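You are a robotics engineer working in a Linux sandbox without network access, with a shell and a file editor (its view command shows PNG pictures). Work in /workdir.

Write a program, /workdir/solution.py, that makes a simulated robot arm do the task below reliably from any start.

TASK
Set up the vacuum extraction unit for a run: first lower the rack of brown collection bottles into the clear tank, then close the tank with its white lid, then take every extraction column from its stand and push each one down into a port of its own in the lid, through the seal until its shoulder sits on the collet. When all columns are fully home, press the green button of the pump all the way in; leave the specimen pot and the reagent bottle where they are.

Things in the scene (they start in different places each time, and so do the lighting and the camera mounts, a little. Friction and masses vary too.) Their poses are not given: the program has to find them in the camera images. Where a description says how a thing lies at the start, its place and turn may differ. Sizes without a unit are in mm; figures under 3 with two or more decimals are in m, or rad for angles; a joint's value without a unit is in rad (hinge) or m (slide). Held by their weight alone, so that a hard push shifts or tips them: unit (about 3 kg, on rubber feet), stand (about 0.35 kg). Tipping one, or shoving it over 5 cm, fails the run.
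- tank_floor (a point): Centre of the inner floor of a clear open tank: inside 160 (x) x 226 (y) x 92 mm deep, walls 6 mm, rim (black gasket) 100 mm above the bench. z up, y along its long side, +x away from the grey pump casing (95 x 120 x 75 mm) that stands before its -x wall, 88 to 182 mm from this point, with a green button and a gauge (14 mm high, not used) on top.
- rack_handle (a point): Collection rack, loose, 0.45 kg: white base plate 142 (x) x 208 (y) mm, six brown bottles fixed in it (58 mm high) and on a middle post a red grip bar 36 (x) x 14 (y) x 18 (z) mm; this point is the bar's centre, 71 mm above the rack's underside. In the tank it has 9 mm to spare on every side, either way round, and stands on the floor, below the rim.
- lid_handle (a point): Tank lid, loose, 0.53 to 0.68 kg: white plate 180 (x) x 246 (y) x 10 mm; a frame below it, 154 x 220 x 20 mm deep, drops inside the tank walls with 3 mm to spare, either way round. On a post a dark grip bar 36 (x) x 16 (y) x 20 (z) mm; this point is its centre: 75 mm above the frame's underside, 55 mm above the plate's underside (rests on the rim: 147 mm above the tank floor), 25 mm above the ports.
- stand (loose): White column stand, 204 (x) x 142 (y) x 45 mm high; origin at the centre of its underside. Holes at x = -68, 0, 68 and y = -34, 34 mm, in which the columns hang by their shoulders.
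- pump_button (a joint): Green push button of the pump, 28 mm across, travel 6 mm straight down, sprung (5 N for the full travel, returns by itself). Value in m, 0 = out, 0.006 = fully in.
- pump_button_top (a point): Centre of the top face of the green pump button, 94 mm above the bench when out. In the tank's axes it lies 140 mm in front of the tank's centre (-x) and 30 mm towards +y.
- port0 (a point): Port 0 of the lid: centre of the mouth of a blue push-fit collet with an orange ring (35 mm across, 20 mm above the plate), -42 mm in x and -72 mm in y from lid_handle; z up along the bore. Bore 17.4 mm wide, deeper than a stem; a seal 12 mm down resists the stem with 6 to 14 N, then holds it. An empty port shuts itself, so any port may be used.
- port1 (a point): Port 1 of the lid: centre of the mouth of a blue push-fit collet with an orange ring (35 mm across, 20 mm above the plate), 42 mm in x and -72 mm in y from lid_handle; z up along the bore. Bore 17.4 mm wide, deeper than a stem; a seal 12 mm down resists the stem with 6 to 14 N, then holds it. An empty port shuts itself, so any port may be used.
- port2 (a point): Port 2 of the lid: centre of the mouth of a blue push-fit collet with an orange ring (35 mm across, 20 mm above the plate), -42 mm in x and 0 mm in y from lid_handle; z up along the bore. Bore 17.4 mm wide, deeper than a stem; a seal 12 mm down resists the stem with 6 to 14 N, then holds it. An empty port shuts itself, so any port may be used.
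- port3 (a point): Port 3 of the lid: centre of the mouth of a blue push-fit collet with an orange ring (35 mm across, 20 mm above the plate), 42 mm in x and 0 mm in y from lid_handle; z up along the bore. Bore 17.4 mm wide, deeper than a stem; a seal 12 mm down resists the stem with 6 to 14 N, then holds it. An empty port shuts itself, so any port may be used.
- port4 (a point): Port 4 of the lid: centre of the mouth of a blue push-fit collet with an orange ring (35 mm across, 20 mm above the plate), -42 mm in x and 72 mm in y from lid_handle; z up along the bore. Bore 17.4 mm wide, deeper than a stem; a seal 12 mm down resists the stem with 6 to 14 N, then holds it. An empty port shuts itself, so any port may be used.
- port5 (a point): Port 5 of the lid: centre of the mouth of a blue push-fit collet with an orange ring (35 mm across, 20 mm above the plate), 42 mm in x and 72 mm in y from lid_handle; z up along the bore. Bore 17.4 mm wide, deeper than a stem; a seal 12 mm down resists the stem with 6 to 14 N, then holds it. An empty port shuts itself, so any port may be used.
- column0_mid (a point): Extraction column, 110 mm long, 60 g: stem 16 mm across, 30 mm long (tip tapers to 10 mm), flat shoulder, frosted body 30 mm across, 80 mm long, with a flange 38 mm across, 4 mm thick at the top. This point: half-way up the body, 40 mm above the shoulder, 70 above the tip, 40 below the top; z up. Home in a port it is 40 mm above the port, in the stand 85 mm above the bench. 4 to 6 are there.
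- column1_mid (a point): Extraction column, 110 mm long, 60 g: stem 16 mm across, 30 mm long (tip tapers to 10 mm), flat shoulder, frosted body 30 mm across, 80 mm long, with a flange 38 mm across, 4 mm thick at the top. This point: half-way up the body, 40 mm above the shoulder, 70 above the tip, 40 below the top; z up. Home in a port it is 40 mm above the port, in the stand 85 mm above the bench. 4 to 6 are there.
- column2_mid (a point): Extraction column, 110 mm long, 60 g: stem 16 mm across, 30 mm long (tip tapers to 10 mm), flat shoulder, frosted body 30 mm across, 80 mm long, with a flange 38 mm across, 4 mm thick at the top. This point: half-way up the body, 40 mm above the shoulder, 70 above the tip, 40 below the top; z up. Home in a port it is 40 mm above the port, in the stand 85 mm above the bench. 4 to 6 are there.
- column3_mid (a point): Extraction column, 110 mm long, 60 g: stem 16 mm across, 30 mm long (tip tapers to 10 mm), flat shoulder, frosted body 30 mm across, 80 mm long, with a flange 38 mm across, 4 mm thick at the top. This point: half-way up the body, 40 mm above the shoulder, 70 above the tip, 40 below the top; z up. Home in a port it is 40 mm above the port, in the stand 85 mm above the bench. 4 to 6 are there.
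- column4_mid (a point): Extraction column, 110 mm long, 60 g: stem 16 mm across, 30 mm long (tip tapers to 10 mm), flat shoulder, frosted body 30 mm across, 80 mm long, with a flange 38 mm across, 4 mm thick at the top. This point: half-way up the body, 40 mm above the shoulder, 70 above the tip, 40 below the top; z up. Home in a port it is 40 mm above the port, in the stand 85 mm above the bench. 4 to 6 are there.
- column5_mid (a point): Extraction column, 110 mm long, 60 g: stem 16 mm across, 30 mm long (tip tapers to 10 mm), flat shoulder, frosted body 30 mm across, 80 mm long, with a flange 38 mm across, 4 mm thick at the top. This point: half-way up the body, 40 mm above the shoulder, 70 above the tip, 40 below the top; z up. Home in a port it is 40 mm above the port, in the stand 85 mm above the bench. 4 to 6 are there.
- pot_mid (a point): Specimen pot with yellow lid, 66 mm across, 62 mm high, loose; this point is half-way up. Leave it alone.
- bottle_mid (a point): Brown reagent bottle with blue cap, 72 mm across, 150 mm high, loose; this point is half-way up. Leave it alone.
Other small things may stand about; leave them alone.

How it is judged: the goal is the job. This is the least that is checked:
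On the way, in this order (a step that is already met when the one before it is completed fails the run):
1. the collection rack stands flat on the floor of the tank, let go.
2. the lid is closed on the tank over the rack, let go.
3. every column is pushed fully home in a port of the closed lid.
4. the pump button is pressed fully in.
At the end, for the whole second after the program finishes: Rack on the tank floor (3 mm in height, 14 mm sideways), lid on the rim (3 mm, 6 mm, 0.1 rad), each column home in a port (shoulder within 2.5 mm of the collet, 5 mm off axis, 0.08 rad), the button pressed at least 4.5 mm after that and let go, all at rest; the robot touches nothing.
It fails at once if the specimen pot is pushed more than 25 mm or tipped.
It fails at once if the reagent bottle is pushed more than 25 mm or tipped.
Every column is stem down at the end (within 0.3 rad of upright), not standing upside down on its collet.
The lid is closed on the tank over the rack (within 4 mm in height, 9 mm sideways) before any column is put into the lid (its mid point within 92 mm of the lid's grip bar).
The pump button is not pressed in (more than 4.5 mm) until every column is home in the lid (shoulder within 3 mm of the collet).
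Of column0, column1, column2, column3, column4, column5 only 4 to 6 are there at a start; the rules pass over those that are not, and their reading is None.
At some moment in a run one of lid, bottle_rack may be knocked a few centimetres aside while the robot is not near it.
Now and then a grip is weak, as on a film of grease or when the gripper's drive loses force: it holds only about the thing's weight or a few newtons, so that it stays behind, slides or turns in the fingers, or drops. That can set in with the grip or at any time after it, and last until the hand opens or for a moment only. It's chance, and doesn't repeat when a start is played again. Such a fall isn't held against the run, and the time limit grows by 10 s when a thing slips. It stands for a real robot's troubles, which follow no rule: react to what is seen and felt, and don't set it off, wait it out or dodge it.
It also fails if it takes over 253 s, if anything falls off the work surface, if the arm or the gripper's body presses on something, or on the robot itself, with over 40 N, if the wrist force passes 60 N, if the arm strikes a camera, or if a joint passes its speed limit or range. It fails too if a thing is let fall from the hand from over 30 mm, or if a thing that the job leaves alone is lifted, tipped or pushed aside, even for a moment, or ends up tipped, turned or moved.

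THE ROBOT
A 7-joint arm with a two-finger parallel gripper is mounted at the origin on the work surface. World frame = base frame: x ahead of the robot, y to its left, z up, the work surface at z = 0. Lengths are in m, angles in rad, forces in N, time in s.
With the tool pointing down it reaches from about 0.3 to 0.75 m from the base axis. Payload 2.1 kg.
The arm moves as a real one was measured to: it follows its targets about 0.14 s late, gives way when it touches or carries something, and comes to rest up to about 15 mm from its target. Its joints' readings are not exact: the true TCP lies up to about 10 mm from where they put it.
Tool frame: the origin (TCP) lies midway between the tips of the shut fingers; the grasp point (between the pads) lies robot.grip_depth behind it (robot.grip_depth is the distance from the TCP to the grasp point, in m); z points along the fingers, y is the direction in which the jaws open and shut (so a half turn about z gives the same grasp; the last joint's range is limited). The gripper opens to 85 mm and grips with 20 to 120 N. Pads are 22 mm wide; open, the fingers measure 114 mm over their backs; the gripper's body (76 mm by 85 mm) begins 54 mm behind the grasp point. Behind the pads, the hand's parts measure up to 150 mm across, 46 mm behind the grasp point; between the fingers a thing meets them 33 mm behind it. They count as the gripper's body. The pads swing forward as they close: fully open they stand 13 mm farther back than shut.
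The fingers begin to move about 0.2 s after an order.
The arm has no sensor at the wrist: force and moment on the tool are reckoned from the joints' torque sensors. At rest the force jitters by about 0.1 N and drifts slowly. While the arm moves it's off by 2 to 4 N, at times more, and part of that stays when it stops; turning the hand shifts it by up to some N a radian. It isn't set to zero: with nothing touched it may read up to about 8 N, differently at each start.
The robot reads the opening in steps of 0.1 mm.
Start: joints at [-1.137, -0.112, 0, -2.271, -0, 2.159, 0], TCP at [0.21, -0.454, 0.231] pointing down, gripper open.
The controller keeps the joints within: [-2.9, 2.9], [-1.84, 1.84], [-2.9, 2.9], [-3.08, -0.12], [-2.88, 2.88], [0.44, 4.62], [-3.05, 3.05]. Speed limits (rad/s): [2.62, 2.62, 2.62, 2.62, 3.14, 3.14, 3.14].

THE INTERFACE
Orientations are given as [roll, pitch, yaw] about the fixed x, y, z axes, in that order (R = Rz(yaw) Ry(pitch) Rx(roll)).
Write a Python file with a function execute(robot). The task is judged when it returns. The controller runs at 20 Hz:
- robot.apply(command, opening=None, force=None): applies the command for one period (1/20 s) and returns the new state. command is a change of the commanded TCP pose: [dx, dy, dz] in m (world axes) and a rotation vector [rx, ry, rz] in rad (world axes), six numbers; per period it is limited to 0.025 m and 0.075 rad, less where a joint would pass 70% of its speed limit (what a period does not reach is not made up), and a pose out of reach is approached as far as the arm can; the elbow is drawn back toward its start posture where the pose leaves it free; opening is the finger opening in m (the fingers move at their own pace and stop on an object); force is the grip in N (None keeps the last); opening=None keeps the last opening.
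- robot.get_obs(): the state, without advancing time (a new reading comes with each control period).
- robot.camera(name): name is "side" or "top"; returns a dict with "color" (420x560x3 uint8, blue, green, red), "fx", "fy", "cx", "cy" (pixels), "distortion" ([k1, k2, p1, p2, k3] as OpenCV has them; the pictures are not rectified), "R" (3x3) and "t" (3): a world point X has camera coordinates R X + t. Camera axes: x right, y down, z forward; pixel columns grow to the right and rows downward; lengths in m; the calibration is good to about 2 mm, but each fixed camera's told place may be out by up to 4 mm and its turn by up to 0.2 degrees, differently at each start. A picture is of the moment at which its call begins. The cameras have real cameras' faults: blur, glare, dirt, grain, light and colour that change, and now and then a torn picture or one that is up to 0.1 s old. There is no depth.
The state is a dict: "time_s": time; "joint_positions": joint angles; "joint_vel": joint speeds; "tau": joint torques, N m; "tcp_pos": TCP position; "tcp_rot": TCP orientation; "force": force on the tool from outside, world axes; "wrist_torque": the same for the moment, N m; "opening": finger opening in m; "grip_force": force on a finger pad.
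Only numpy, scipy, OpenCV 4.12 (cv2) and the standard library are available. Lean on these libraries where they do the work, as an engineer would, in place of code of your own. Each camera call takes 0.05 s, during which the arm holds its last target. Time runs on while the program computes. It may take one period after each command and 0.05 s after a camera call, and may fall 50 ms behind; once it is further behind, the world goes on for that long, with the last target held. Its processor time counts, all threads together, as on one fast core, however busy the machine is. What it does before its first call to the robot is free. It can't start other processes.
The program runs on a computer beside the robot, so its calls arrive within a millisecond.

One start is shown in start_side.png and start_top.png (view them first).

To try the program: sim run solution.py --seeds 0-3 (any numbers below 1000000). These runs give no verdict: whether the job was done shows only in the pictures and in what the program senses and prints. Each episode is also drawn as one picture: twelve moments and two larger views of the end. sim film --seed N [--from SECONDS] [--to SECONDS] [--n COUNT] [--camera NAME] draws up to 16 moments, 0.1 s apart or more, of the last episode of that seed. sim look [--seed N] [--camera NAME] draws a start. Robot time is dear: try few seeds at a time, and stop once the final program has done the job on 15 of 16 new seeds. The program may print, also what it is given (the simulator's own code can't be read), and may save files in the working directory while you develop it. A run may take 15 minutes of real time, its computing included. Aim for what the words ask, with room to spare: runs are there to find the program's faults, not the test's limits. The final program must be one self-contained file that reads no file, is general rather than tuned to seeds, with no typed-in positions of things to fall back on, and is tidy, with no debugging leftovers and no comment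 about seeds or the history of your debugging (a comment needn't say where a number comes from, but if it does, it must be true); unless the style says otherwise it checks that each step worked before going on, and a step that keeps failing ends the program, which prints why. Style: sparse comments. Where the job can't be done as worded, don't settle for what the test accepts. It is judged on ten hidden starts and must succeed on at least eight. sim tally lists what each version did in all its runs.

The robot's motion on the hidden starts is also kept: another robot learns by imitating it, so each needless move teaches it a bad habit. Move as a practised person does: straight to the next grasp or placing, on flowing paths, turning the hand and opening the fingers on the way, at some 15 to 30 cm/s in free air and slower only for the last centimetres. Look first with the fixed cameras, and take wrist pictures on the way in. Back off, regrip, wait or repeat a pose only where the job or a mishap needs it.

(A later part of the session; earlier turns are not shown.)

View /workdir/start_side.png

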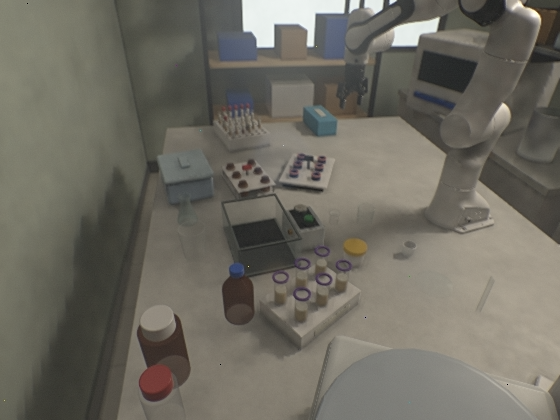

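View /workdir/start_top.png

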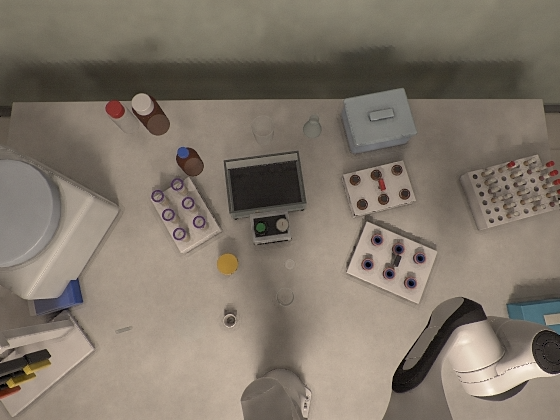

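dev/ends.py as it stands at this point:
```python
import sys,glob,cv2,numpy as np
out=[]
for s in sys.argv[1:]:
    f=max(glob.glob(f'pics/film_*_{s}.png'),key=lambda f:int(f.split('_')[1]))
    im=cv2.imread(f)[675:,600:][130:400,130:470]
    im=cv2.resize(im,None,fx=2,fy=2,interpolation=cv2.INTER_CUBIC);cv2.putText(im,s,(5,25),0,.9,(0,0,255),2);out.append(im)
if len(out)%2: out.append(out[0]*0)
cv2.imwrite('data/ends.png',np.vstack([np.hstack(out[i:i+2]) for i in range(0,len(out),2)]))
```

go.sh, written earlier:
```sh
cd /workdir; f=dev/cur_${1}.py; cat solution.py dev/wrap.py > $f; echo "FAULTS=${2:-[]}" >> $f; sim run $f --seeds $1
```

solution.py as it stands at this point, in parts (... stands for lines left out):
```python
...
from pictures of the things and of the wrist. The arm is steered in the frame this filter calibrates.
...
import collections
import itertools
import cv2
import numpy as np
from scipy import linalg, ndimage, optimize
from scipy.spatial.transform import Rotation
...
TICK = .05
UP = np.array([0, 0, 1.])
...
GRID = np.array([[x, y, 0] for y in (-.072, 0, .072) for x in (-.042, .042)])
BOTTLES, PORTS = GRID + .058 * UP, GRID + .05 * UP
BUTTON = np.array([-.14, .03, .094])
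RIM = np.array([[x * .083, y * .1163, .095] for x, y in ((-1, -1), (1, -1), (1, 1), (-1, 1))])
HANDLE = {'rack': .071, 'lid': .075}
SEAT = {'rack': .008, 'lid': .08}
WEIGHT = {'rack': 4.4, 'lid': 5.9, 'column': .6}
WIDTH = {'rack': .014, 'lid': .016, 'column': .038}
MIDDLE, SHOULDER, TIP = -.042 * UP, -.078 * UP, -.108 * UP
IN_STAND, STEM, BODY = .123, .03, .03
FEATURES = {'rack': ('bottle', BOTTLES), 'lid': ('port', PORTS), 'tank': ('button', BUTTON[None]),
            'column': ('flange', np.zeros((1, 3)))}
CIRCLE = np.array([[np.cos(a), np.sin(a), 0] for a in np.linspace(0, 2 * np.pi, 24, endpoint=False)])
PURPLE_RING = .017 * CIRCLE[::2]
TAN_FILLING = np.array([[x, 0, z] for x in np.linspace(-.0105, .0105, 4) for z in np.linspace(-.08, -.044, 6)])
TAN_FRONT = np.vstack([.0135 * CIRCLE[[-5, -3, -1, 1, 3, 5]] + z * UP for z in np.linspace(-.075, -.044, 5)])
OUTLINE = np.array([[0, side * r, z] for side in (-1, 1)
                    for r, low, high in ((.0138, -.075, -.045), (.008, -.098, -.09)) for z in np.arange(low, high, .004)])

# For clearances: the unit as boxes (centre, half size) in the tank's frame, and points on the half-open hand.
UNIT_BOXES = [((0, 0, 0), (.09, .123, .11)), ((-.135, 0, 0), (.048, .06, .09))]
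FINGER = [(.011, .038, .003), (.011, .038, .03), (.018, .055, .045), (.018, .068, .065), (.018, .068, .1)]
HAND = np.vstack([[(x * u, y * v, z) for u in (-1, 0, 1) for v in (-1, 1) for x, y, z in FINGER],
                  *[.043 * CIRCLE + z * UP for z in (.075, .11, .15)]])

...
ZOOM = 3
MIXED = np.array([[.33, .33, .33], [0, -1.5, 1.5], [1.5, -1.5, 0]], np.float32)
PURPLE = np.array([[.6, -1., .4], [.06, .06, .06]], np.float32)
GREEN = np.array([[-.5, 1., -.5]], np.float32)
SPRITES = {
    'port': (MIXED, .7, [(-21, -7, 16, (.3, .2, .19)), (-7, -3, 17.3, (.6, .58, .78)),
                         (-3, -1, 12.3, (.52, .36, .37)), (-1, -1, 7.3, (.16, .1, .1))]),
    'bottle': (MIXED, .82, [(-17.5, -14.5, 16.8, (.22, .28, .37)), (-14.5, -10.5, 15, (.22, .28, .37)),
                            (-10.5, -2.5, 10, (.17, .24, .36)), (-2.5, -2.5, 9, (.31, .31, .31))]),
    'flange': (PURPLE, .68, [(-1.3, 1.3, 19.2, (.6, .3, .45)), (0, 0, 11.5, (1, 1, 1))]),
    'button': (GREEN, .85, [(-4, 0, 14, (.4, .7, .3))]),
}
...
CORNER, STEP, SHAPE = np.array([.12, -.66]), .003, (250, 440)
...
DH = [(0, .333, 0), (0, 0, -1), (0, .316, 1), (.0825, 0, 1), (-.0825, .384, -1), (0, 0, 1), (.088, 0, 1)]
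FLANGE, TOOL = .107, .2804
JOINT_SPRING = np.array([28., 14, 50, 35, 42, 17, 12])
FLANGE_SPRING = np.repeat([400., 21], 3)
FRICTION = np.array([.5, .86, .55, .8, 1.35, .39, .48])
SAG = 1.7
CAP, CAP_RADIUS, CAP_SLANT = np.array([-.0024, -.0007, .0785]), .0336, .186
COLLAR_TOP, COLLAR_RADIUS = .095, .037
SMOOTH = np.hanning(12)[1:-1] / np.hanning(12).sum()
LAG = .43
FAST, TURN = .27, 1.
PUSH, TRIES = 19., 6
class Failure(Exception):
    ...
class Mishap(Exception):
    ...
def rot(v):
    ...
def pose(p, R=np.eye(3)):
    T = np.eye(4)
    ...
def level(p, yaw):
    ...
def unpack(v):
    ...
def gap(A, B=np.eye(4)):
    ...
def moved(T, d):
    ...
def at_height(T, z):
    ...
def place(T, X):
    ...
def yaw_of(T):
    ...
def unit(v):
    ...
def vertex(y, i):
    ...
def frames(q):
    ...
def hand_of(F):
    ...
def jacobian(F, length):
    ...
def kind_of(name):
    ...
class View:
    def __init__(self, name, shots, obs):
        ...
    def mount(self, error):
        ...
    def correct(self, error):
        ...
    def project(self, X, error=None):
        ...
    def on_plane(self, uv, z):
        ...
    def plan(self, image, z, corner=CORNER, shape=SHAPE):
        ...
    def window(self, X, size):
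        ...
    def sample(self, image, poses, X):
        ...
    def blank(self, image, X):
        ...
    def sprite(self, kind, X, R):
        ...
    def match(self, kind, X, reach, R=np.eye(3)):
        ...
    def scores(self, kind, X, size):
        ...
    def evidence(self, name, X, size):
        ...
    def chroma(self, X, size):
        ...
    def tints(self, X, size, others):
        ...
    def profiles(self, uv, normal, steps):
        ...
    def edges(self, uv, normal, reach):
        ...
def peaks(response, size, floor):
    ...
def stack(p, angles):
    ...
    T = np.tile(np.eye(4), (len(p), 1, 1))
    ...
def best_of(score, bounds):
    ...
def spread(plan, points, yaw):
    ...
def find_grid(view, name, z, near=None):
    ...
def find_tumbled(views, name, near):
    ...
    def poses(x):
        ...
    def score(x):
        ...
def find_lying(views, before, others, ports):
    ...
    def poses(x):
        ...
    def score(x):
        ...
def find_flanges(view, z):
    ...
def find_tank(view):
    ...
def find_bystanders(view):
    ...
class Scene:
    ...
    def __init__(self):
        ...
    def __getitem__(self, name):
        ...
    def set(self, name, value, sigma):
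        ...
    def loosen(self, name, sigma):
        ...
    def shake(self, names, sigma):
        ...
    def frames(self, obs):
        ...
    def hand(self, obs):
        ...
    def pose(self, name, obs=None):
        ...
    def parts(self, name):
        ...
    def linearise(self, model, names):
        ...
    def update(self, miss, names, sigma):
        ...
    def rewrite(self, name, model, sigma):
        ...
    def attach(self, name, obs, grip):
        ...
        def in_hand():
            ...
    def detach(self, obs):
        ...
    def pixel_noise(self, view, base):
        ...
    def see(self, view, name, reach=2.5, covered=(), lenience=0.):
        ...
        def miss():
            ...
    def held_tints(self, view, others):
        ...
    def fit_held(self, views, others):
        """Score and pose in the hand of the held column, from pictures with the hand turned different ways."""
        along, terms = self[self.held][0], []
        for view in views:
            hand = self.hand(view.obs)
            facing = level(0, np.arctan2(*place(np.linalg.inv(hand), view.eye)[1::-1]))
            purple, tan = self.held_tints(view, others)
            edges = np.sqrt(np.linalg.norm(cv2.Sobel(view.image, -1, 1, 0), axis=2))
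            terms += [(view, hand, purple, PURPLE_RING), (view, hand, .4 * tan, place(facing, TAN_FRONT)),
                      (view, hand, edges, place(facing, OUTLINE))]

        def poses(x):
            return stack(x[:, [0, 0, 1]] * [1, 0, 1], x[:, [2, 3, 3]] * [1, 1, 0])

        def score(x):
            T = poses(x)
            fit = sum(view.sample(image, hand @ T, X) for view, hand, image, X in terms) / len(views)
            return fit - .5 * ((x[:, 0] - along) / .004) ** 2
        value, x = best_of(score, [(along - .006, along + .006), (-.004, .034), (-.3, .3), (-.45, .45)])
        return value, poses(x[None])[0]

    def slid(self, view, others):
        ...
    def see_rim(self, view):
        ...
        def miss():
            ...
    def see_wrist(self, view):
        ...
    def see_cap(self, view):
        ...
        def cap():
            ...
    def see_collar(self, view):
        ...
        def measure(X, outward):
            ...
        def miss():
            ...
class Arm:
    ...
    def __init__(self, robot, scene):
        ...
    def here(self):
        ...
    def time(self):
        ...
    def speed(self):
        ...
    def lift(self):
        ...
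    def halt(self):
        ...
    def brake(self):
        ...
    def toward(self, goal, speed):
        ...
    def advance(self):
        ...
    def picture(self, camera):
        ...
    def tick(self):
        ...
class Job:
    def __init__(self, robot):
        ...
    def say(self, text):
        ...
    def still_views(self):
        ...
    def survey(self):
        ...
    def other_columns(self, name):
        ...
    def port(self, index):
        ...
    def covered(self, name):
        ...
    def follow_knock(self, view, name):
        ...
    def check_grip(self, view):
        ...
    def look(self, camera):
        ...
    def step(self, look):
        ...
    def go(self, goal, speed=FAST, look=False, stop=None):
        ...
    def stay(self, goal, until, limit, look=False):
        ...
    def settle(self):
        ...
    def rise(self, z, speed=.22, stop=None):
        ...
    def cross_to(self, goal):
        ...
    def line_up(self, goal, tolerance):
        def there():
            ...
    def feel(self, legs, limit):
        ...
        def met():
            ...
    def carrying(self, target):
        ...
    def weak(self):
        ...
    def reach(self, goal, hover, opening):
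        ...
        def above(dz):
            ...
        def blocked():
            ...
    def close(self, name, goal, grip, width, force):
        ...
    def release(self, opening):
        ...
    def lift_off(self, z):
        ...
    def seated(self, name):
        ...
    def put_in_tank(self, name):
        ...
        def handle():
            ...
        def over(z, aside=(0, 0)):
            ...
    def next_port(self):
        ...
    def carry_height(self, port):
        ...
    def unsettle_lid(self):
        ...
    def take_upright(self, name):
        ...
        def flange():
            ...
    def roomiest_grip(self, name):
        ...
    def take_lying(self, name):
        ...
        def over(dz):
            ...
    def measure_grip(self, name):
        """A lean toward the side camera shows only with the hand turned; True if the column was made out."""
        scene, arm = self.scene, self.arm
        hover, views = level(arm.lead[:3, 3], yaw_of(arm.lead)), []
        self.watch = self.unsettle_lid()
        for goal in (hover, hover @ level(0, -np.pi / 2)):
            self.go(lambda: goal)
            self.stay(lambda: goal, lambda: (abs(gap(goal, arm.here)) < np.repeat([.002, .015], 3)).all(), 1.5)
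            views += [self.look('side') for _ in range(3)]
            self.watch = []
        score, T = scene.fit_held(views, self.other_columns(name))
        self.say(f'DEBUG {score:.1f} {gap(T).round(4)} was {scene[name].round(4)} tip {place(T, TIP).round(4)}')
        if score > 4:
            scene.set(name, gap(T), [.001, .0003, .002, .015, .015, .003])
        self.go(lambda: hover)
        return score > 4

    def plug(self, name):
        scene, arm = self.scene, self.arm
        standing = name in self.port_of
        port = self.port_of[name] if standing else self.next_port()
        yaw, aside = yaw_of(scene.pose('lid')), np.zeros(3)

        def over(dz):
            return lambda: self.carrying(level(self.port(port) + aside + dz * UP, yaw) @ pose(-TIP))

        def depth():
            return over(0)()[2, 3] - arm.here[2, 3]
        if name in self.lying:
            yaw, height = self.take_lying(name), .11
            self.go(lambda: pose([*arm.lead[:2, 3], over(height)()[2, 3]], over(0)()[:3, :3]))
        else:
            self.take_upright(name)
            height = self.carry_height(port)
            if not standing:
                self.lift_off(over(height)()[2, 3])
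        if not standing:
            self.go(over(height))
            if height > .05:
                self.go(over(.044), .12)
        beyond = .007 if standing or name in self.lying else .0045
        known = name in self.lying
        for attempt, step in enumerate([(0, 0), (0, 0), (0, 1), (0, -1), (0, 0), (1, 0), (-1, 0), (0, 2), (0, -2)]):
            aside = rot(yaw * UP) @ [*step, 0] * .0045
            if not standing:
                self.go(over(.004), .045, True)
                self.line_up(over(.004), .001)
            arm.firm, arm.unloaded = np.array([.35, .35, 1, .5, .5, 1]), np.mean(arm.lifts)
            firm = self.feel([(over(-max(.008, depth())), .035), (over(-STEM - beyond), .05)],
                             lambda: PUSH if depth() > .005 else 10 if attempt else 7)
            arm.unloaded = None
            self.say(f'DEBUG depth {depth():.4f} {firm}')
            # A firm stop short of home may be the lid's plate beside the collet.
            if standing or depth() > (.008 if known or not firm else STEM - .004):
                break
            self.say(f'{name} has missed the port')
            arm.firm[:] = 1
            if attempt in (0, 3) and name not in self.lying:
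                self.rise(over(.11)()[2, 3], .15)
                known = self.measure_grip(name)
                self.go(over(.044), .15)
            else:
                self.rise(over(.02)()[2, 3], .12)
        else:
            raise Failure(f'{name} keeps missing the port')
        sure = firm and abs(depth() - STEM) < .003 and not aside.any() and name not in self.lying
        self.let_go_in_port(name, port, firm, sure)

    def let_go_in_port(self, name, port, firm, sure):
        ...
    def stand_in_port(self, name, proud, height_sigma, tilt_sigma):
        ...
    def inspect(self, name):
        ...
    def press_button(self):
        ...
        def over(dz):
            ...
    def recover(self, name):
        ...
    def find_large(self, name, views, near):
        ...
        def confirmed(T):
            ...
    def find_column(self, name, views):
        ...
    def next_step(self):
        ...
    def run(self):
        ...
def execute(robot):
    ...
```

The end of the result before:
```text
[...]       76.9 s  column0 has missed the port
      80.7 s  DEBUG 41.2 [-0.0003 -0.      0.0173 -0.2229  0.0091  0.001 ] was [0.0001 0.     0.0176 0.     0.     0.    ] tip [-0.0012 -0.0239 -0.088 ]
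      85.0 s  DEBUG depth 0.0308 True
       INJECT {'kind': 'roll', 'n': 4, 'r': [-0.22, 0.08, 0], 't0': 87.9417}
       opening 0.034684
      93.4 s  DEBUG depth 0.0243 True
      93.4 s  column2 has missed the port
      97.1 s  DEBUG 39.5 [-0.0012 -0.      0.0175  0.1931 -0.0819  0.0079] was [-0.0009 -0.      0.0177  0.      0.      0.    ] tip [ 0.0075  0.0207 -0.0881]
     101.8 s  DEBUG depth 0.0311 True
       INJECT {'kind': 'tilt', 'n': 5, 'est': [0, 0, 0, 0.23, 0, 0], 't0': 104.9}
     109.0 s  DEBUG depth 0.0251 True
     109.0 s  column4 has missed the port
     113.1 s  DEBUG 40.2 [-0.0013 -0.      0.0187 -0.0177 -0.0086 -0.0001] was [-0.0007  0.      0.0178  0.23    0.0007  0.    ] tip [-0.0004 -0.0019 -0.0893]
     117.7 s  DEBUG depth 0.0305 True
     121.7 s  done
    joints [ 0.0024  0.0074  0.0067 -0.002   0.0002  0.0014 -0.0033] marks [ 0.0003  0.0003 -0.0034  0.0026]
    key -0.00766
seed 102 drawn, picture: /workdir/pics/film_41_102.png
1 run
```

```bash
cd /workdir && python3 - <<'E'
import re
s=open('solution.py').read()
def rep(a,b):
    global s
    assert s.count(a)==1,(s.count(a),a)
    s=s.replace(a,b)
s=re.sub(r"(?m)^ *self.say\(f'DEBUG.*\n",'',s)
rep('''        score, T = scene.fit_held(views, self.other_columns(name))
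        if score > 4:
            scene.set(name, gap(T), [.001, .0003, .002, .015, .015, .003])
        self.go(lambda: hover)
        return score > 4
''','''        scene.set(name, gap(scene.fit_held(views, self.other_columns(name))), [.001, .0003, .002, .015, .015, .003])
        self.go(lambda: hover)
''')
rep('"""A lean toward the side camera shows only with the hand turned; True if the column was made out."""',
    '"""Look at the held column from two sides: a lean toward the camera shows only with the hand turned."""')
rep('"""Score and pose in the hand of the held column,','"""Pose in the hand of the held column,')
rep('''        value, x = best_of(score, [(along - .006, along + .006), (-.004, .034), (-.3, .3), (-.45, .45)])
        return value, poses(x[None])[0]
''','''        _, x = best_of(score, [(along - .006, along + .006), (-.004, .034), (-.3, .3), (-.45, .45)])
        return poses(x[None])[0]
''')
rep("        known = name in self.lying\n","")
rep('''            # A firm stop short of home may be the lid's plate beside the collet.
            if standing or depth() > (.008 if known or not firm else STEM - .004):
                break
''','''            # Until the grip has been measured, a firm stop short of home may be the plate beside the collet.
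            doubtful = firm and not attempt and name not in self.lying
            if standing or depth() > (STEM - .0025 if doubtful else .008):
                break
''')
rep("known = self.measure_grip(name)","self.measure_grip(name)")
rep("sure = firm and abs(depth() - STEM) < .003 and","sure = firm and -.0025 < depth() - STEM < .004 and")
rep('''OUTLINE = np.array([[0, side * r, z] for side in (-1, 1)
                    for r, low, high in ((.0138, -.075, -.045), (.008, -.098, -.09)) for z in np.arange(low, high, .004)])
''','''OUTLINE = np.array([[0, side * r, z] for r, low, high in ((.0138, -.075, -.045), (.008, -.098, -.09))
                    for side in (-1, 1) for z in np.arange(low, high, .004)])
''')
open('solution.py','w').write(s)
E
awk 'length>120{print FNR": "length}' solution.py; grep -n DEBUG solution.py; sed -n '/def measure_grip/,/def stand_in_port/p' solution.py; sim run solution.py --seeds 104-107 2>&1 | tail -50; python3 dev/ends.py 102 104 105 106 107; sim tally | tail -3
```

View /workdir/data/ends.png

```text
    def measure_grip(self, name):
        """Look at the held column from two sides: a lean toward the camera shows only with the hand turned."""
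        scene, arm = self.scene, self.arm
        hover, views = level(arm.lead[:3, 3], yaw_of(arm.lead)), []
        self.watch = self.unsettle_lid()
        for goal in (hover, hover @ level(0, -np.pi / 2)):
            self.go(lambda: goal)
            self.stay(lambda: goal, lambda: (abs(gap(goal, arm.here)) < np.repeat([.002, .015], 3)).all(), 1.5)
            views += [self.look('side') for _ in range(3)]
            self.watch = []
        scene.set(name, gap(scene.fit_held(views, self.other_columns(name))), [.001, .0003, .002, .015, .015, .003])
        self.go(lambda: hover)

    def plug(self, name):
        scene, arm = self.scene, self.arm
        standing = name in self.port_of
        port = self.port_of[name] if standing else self.next_port()
        yaw, aside = yaw_of(scene.pose('lid')), np.zeros(3)

        def over(dz):
            return lambda: self.carrying(level(self.port(port) + aside + dz * UP, yaw) @ pose(-TIP))

        def depth():
            return over(0)()[2, 3] - arm.here[2, 3]
        if name in self.lying:
            yaw, height = self.take_lying(name), .11
            self.go(lambda: pose([*arm.lead[:2, 3], over(height)()[2, 3]], over(0)()[:3, :3]))
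        else:
            self.take_upright(name)
            height = self.carry_height(port)
            if not standing:
                self.lift_off(over(height)()[2, 3])
        if not standing:
            self.go(over(height))
            if height > .05:
                self.go(over(.044), .12)
        beyond = .007 if standing or name in self.lying else .0045
        for attempt, step in enumerate([(0, 0), (0, 0), (0, 1), (0, -1), (0, 0), (1, 0), (-1, 0), (0, 2), (0, -2)]):
            aside = rot(yaw * UP) @ [*step, 0] * .0045
            if not standing:
                self.go(over(.004), .045, True)
                self.line_up(over(.004), .001)
            arm.firm, arm.unloaded = np.array([.35, .35, 1, .5, .5, 1]), np.mean(arm.lifts)
            firm = self.feel([(over(-max(.008, depth())), .035), (over(-STEM - beyond), .05)],
                             lambda: PUSH if depth() > .005 else 10 if attempt else 7)
            arm.unloaded = None
            # Until the grip has been measured, a firm stop short of home may be the plate beside the collet.
            doubtful = firm and not attempt and name not in self.lying
            if standing or depth() > (STEM - .0025 if doubtful else .008):
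                break
            self.say(f'{name} has missed the port')
            arm.firm[:] = 1
            if attempt in (0, 3) and name not in self.lying:
                self.rise(over(.11)()[2, 3], .15)
                self.measure_grip(name)
                self.go(over(.044), .15)
            else:
                self.rise(over(.02)()[2, 3], .12)
        else:
            raise Failure(f'{name} keeps missing the port')
        sure = firm and -.0025 < depth() - STEM < .004 and not aside.any() and name not in self.lying
        self.let_go_in_port(name, port, firm, sure)

    def let_go_in_port(self, name, port, firm, sure):
        scene, arm = self.scene, self.arm
        if sure:
            scene.update(lambda: place(scene.pose(name, arm.obs), SHOULDER) - self.port(port),
                         [name, 'joints', 'lid'], .001)
        self.release(.046 if name in self.lying else .058)
        self.port_of[name] = port
        if name in self.lying:
            self.lying.remove(name)
            back = arm.lead @ pose(.06 * UP)
            self.go(lambda: back, .12)
            self.rise(.28)
            self.go(lambda: level([*self.port(port)[:2], .28], yaw_of(scene.pose('lid'))))
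        if sure:
            self.stand_in_port(name, 0, .0005, .03)
            self.rise(.245)
        elif self.inspect(name):
            firm = firm and (place(scene.pose(name), SHOULDER) - self.port(port))[2] < .006
        else:
            raise Mishap('not to be seen in its port')
        if firm:
            self.home.add(name)
        else:
            self.say(f'{name} is not home yet')

    def stand_in_port(self, name, proud, height_sigma, tilt_sigma):
seed 104: ran (68.07 s, 0.37 s of it while the program computed)
  peaks (forces smoothed over 0.04 s; joint_speed as a share of its limit): {'wrist_N': 20.72, 'joint_speed': 0.38}
  printed:
      13.2 s  lid: lost from the fingers
      66.8 s  done
seed 105: ran (75.68 s, 0.28 s of it while the program computed)
  peaks (forces smoothed over 0.04 s; joint_speed as a share of its limit): {'wrist_N': 20.3, 'joint_speed': 0.33}
  printed:
      74.4 s  done
seed 106: ran (68.67 s, 0.37 s of it while the program computed)
  peaks (forces smoothed over 0.04 s; joint_speed as a share of its limit): {'wrist_N': 23.49, 'joint_speed': 0.39}
  printed:
      50.5 s  column0 has missed the port
      60.6 s  column0 is not home yet
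      67.4 s  done
seed 107: ran (58.95 s, 0.35 s of it while the program computed)
  peaks (forces smoothed over 0.04 s; joint_speed as a share of its limit): {'wrist_N': 29.91, 'joint_speed': 0.32}
  printed:
      13.1 s  lid: lost from the fingers
      28.3 s  column2 has missed the port
      39.8 s  column2 is not home yet
      43.5 s  column2 is not home yet
      47.0 s  column2 is not home yet
      50.6 s  column2 is not home yet
      54.1 s  column2 is not home yet
      57.6 s  column2 is not home yet
      57.6 s  stopped: column2: still not done after 6 tries
seed 104 drawn, picture: /workdir/pics/film_45_104.png
seed 105 drawn, picture: /workdir/pics/film_45_105.png
seed 106 drawn, picture: /workdir/pics/film_45_106.png
seed 107 drawn, picture: /workdir/pics/film_45_107.png
4 run
version 17, dev/cur_103.py: 1 runs, on seeds 103; peak wrist force 21 N, highest fall 0 mm, largest shift of a thing to be left alone 22 mm
version 18, dev/cur_102.py: 1 runs, on seeds 102; peak wrist force 25 N, highest fall 0 mm, largest shift of a thing to be left alone 0 mm
version 19, solution.py as it stands: 4 runs, on seeds 104-107; peak wrist force 30 N, highest fall 1 mm, largest shift of a thing to be left alone 0 mm
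```

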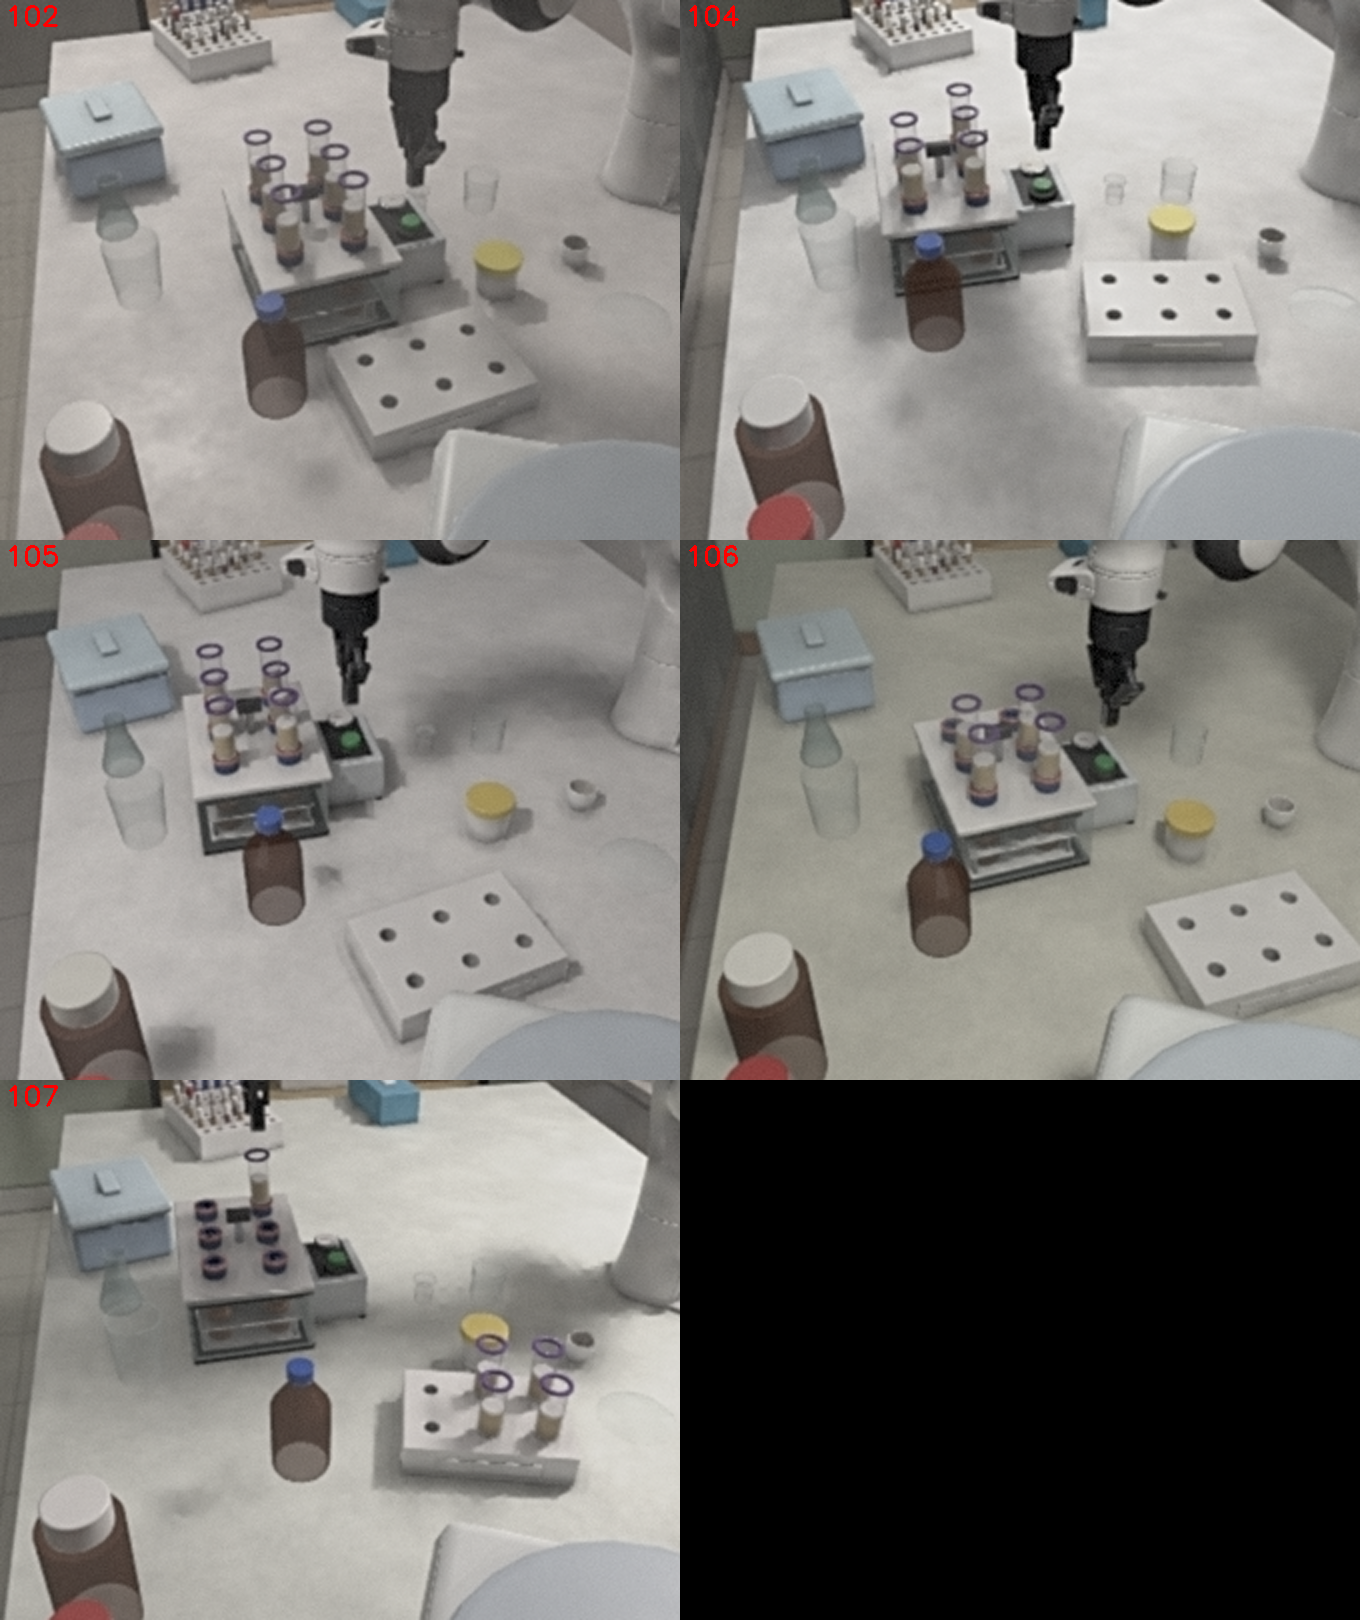

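```bash
cd /workdir && sim film --seed 107 --from 26 --to 44 --n 16 --camera side; cat >> dev/wrap.py <<'E'
_fe=Job.feel
def _f(self,legs,limit):
    free=np.mean(self.arm.lifts);r=_fe(self,legs,limit);n=self.scene.held
    if n and kind_of(n)=='column':
        tip=place(self.scene.pose(n,self.arm.obs),TIP);d=min((self.port(i)-tip for i in range(6)),key=np.linalg.norm)
        print('   %.1f feel'%self.arm.time,r,(d*1e3).round(1),'F %.1f'%(self.arm.lift-free),'inhand',self.scene[n][:5].round(3))
    return r
Job.feel=_f
_in=Job.inspect
def _n(self,name):
    r=_in(self,name);print('   inspect',r,(place(self.scene.pose(name),SHOULDER)-self.port(self.port_of[name]))*1e3,self.scene[name][3:]);return r
Job.inspect=_n
E
(bash dev/go.sh 107 > data/o107.txt 2>&1 &  bash dev/go.sh 106 > data/o106.txt 2>&1; wait); cat data/o107.txt data/o106.txt
```

```text
picture: /workdir/pics/part_5_107.png
seed 107: ran (72.35 s, 0.35 s of it while the program computed)
  peaks (forces smoothed over 0.04 s; joint_speed as a share of its limit): {'wrist_N': 20.33, 'joint_speed': 0.4}
  printed:
       25.6 feel True [-1.6 -1.2 31.4] F 19.1 inhand [-0.    -0.     0.018  0.    -0.001]
       34.7 feel True [-2.  -1.1 32. ] F 19.9 inhand [ 0.    -0.     0.019  0.    -0.002]
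       44.2 feel True [-1.4 -0.7 31.4] F 19.2 inhand [ 0.    -0.     0.018  0.    -0.002]
       50.0 feel False [ 204.8 -296.7  119.9] F -1.3 inhand [ 0.     0.     0.018  0.    -0.001]
      50.0 s  column0: the grip went weak
       57.8 feel True [-1.1 -0.9 31.2] F 19.5 inhand [ 0.    -0.     0.019  0.    -0.002]
       66.9 feel True [-1.3 -0.7 31.2] F 20.0 inhand [ 0.    -0.     0.019  0.    -0.002]
      70.9 s  done
    joints [ 0.0057  0.0095  0.0045 -0.0037 -0.002   0.     -0.0002] marks [-0.0005 -0.0002 -0.0014  0.0009]
    key -0.02405
seed 107 drawn, picture: /workdir/pics/film_47_107.png
1 run
seed 106: ran (55.78 s, 0.28 s of it while the program computed)
  peaks (forces smoothed over 0.04 s; joint_speed as a share of its limit): {'wrist_N': 20.61, 'joint_speed': 0.39}
  printed:
       26.3 feel True [-1.2 -2.  32. ] F 19.6 inhand [ 0.    -0.     0.018  0.    -0.001]
       34.8 feel True [-1.5 -1.2 31.5] F 19.0 inhand [ 0.    -0.     0.019  0.    -0.002]
       42.8 feel True [-2.4 -1.3 31.8] F 19.2 inhand [ 0.    -0.     0.018  0.    -0.001]
       50.3 feel True [-0.1 -0.6 31.4] F 19.8 inhand [-0.     0.     0.018  0.    -0.001]
      54.4 s  done
    joints [ 0.0037  0.0079  0.0055 -0.0062 -0.003  -0.0011  0.0007] marks [-0.0002 -0.0002 -0.0013  0.0012]
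    key 0.01307
seed 106 drawn, picture: /workdir/pics/film_46_106.png
1 run
```

```bash
cd /workdir && python3 - <<'E'
import cv2,numpy as np
im=cv2.imread('pics/part_5_107.png')
T=[im[r*225:(r+1)*225,c*300:(c+1)*300] for r in range(4) for c in range(4)]
out=[]
for t in T:
    c=cv2.resize(t[45:125,112:147],None,fx=6,fy=6,interpolation=cv2.INTER_CUBIC); c[:14,:70]=t[:14,:70]; out.append(c)
cv2.imwrite('data/z3.png',np.vstack([np.hstack(out[i:i+8]) for i in (0,8)]))
o=[]
for f in ('film_45_107','film_47_107'):
    im=cv2.imread(f'pics/{f}.png')[675:,600:][150:270,210:300]; o.append(cv2.resize(im,None,fx=7,fy=7,interpolation=cv2.INTER_CUBIC))
cv2.imwrite('data/z2.png',np.hstack(o))
E
```

View /workdir/data/z3.png

View /workdir/data/z2.png

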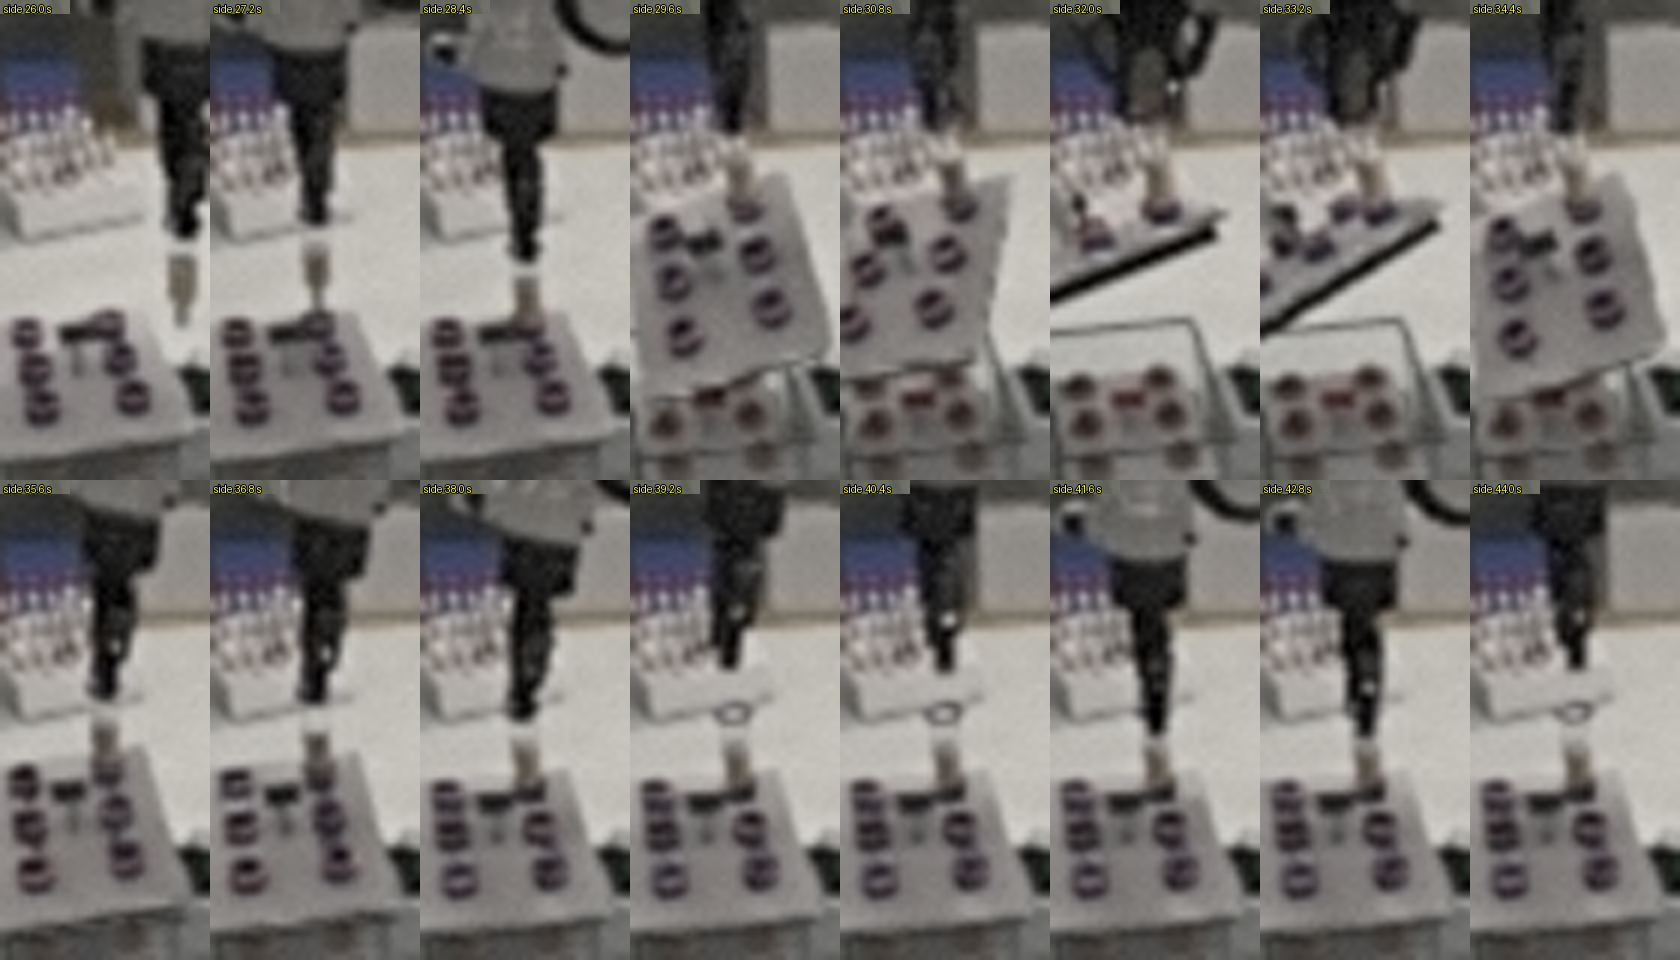

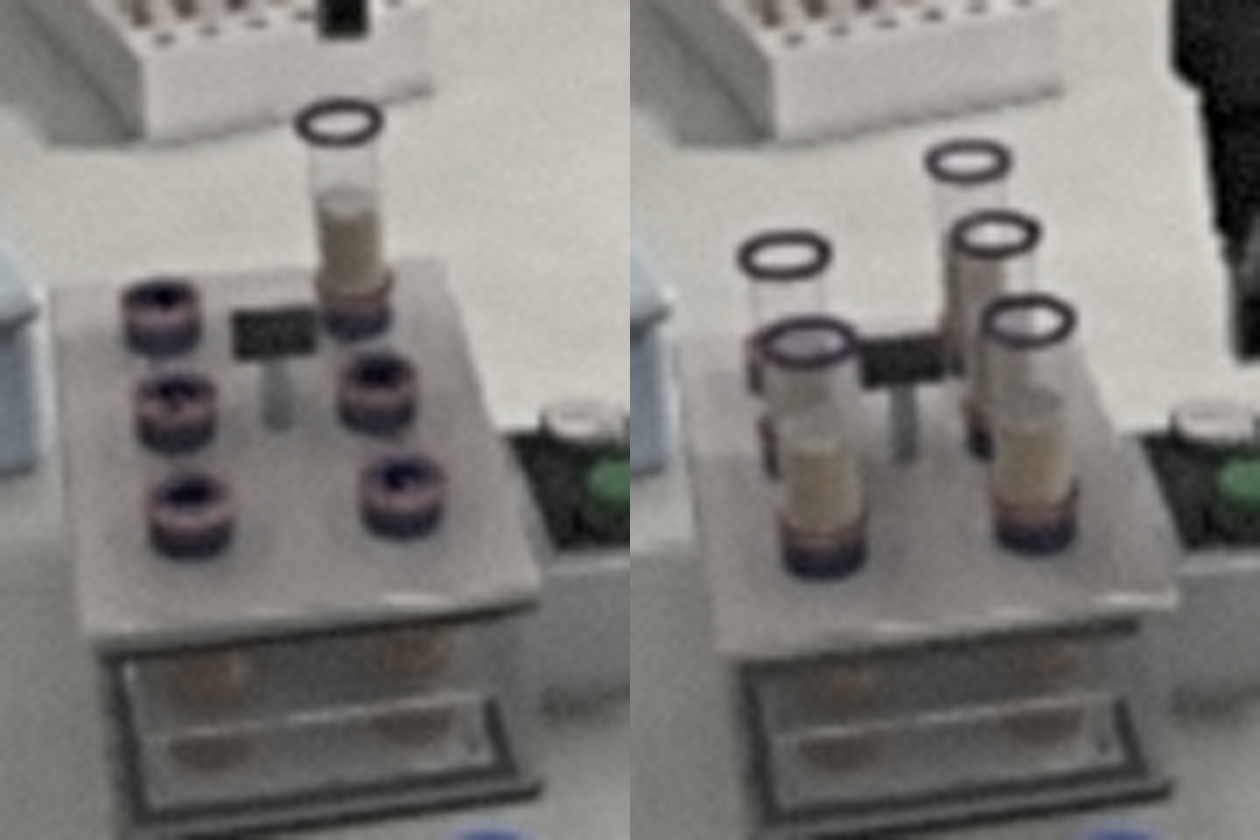

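```bash
cd /workdir && cat > dev/t22.py <<'E'
import pickle,sys,glob
sys.path.insert(0,'.')
from solution import *
np.set_printoptions(precision=1,suppress=True,linewidth=220)
for f in sorted(glob.glob('data/run_*.pkl')):
    D=pickle.load(open(f,'rb'));T=D['ticks']
    F=np.array([k[0]['force'][2] for k in T]);z=np.array([k[3][2,3] for k in T]);t=np.array([k[0]['time_s'] for k in T])
    last=-9
    for i in range(60,len(T)-3):
        if T[i][5] and kind_of(T[i][5])=='column' and z[i]>.17 and F[i]==F[i-25:i+25].max() and t[i]-last>1:
            j=i
            while j>0 and z[j]<z[i]+.03 and i-j<90: j-=1
            free=F[j-8:j].mean()
            if F[i]-free<14: continue
            last=t[i];h=(z[j:i+1]-z[i])*1e3;g=F[j:i+1]-free
            prof=np.interp(np.arange(1,22,2),np.minimum.accumulate(h)[::-1],g[::-1])
            m=lambda a,b:g[(h>a)&(h<b)].mean()
            print(f[9:17],'%5.1f z%.4f'%(t[i],z[i]),prof,'drag %.1f  vs above %.1f'%(m(2.5,8),m(2.5,8)-m(14,28)))
E
python3 dev/t22.py 2>/dev/null
```

```text
-0.00219  32.2 z0.2168 [11.6  5.3  0.3  0.3  0.5  0.8  0.8  0.5  0.3 -0.1  0.4] drag 1.6  vs above 1.2
-0.00219  33.9 z0.2181 [4.9 1.2 0.1 0.4 0.6 0.8 0.6 0.4 0.  0.2 0.6] drag 0.7  vs above 0.6
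-0.00219  37.3 z0.1884 [6.8 5.  5.  6.  6.1 5.8 1.8 3.5 2.5 0.6 1.1] drag 5.4  vs above 4.0
-0.00219  58.2 z0.1886 [7.9 4.4 5.2 4.3 4.7 3.9 3.2 2.6 2.3 2.5 1.8] drag 4.5  vs above 2.7
-0.00219  78.8 z0.1891 [13.1 17.2 14.   9.9  6.8  5.4  8.5  6.4  3.6  1.6  0.9] drag 17.7  vs above 15.4
-0.00766  35.2 z0.1887 [7.2 6.7 6.1 6.  6.  4.7 6.7 6.7 4.2 1.8 0.7] drag 6.0  vs above 3.5
-0.00766  52.1 z0.1892 [ 7.2 12.9 17.5 12.5  7.6  4.2  3.7  6.8  4.4  1.  -0.6] drag 18.0  vs above 15.4
-0.00766  68.2 z0.1884 [11.4  8.1  5.8  5.7  4.7  3.5  2.4  2.5  1.8  0.2 -0.1] drag 5.9  vs above 4.8
-0.00766  77.0 z0.1968 [16.5 11.6  9.7  2.4  2.   1.8  1.7  2.6  1.8  0.3 -0.2] drag 7.8  vs above 7.2
-0.00766  85.0 z0.1936 [21.4 12.9  6.7  5.7  6.3  5.6  4.6  1.5  0.9  0.8  0.8] drag 6.2  vs above 5.8
-0.00766  93.4 z0.1964 [17.8  4.9  2.   1.9  1.6  1.1  0.4  2.7  2.4  1.7  1.7] drag 2.0  vs above 0.7
-0.00766 101.5 z0.1932 [17.5 12.6  8.   6.1  6.6  6.2  5.1  1.7  1.1 -0.1 -0.3] drag 8.1  vs above 7.9
-0.00766 109.0 z0.1964 [ 5.5  4.9  1.   0.6  0.9  0.1 -0.4 -0.2 -0.   0.1 -0.5] drag 0.8  vs above 0.8
-0.00766 117.7 z0.1895 [11.2  9.5  8.   6.9  6.3  5.3  6.   5.2  3.   1.2  0.4] drag 7.1  vs above 5.0
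-0.01874  30.4 z0.1886 [13.3 17.2 13.5  8.7  6.6  6.8  7.6  5.8  5.   0.9  0.7] drag 12.1  vs above 10.4
-0.01874  70.6 z0.1887 [12.3 13.5  9.6  5.7  6.5  7.2  7.5  7.1  4.2  2.8  1.7] drag 9.7  vs above 7.3
-0.01874  92.0 z0.1889 [12.9 13.8 10.8  7.9  6.9  6.7  8.   6.3  5.   2.4  0.7] drag 10.7  vs above 8.0
-0.01874 100.3 z0.1891 [15.1 19.3 15.   9.8  7.5  7.4  8.1  6.   3.7  1.7  1. ] drag 13.6  vs above 11.6
-0.02405  25.6 z0.1886 [6.9 5.1 4.1 4.2 3.2 1.9 0.6 2.4 2.8 0.2 1. ] drag 4.5  vs above 3.6
-0.02405  34.7 z0.1875 [10.   8.8  7.6  7.5  7.8  6.7  7.3  6.6  4.4  2.   0.9] drag 7.3  vs above 5.2
-0.02405  44.2 z0.1884 [11.4  6.7  6.4  3.7  3.9  2.4  1.3  1.6  1.9  1.5  0.5] drag 5.8  vs above 4.7
-0.02405  57.8 z0.1882 [8.6 7.4 5.8 6.2 5.6 4.7 3.4 3.2 2.6 1.6 0.6] drag 6.0  vs above 4.4
-0.02405  66.9 z0.1884 [ 9.3  5.8  4.8  4.5  3.9  3.1  1.9  2.9  1.9 -0.1 -1.2] drag 5.3  vs above 4.7
-0.02646  42.0 z0.1874 [7.1 5.5 4.6 3.2 2.9 3.2 1.1 1.7 1.8 0.9 0.2] drag 4.9  vs above 4.4
-0.02646  45.8 z0.1875 [ 0.2 -0.9 -1.4 -1.8 -1.5 -1.3 -1.2 -1.1 -0.7 -0.4 -0.1] drag -1.9  vs above -1.4
-0.02646  53.6 z0.1941 [19.3 12.6  6.4  5.7  5.8  4.8  2.2  0.7  0.9  0.2 -0.4] drag 7.2  vs above 7.3
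-0.03502  27.6 z0.1896 [9.9 6.4 4.6 3.5 3.7 2.  1.5 2.5 2.  0.9 0. ] drag 5.1  vs above 4.3
-0.03502  92.1 z0.1889 [12.3  6.9  6.3  4.7  5.   5.   2.6  1.8  2.4  2.5  2.7] drag 6.1  vs above 4.1
-0.03502 113.5 z0.1898 [14.5 14.3 10.9  7.5  8.  10.  10.   5.5  4.6  2.5  1.8] drag 6.5  vs above 3.4
0.00920.  39.9 z0.1887 [12.7 16.9 13.4  8.3  5.8  5.2  7.2  6.1  4.7  1.8  2.4] drag 11.9  vs above 9.4
0.00920.  65.5 z0.1884 [-0.6 -0.3 -0.1  0.   0.2 -0.2 -0.8 -0.9 -0.6 -0.3  0.1] drag -0.3  vs above -0.6
0.00920.  84.3 z0.1891 [9.8 7.7 4.3 5.1 5.9 2.9 6.  5.3 3.7 0.7 0.9] drag 4.3  vs above 2.5
0.00920.  94.0 z0.1888 [5.3 3.8 2.7 2.7 3.  2.4 0.7 2.2 2.3 0.9 0.6] drag 3.1  vs above 1.8
0.00920. 103.5 z0.1886 [7.8 5.2 5.2 4.6 5.4 4.  2.7 2.5 3.1 1.8 1.6] drag 4.9  vs above 3.4
0.01307.  26.3 z0.1880 [9.1 6.3 3.8 4.2 3.8 3.  2.1 2.8 3.4 1.9 1.6] drag 4.9  vs above 3.1
0.01307.  34.8 z0.1883 [11.5  8.1  5.3  3.8  4.6  3.7  2.4  1.3  2.8  3.2  2.7] drag 6.2  vs above 4.0
0.01307.  42.2 z0.1940 [20.  13.1  6.8  7.6  7.6  5.8  4.   1.4  2.2  1.2  0.5] drag 7.1  vs above 6.6
0.01307.  50.3 z0.1935 [27.9 16.7  6.5  3.6  8.2  7.2  5.4  2.7  2.2  2.1  1.7] drag 5.1  vs above 3.8
```

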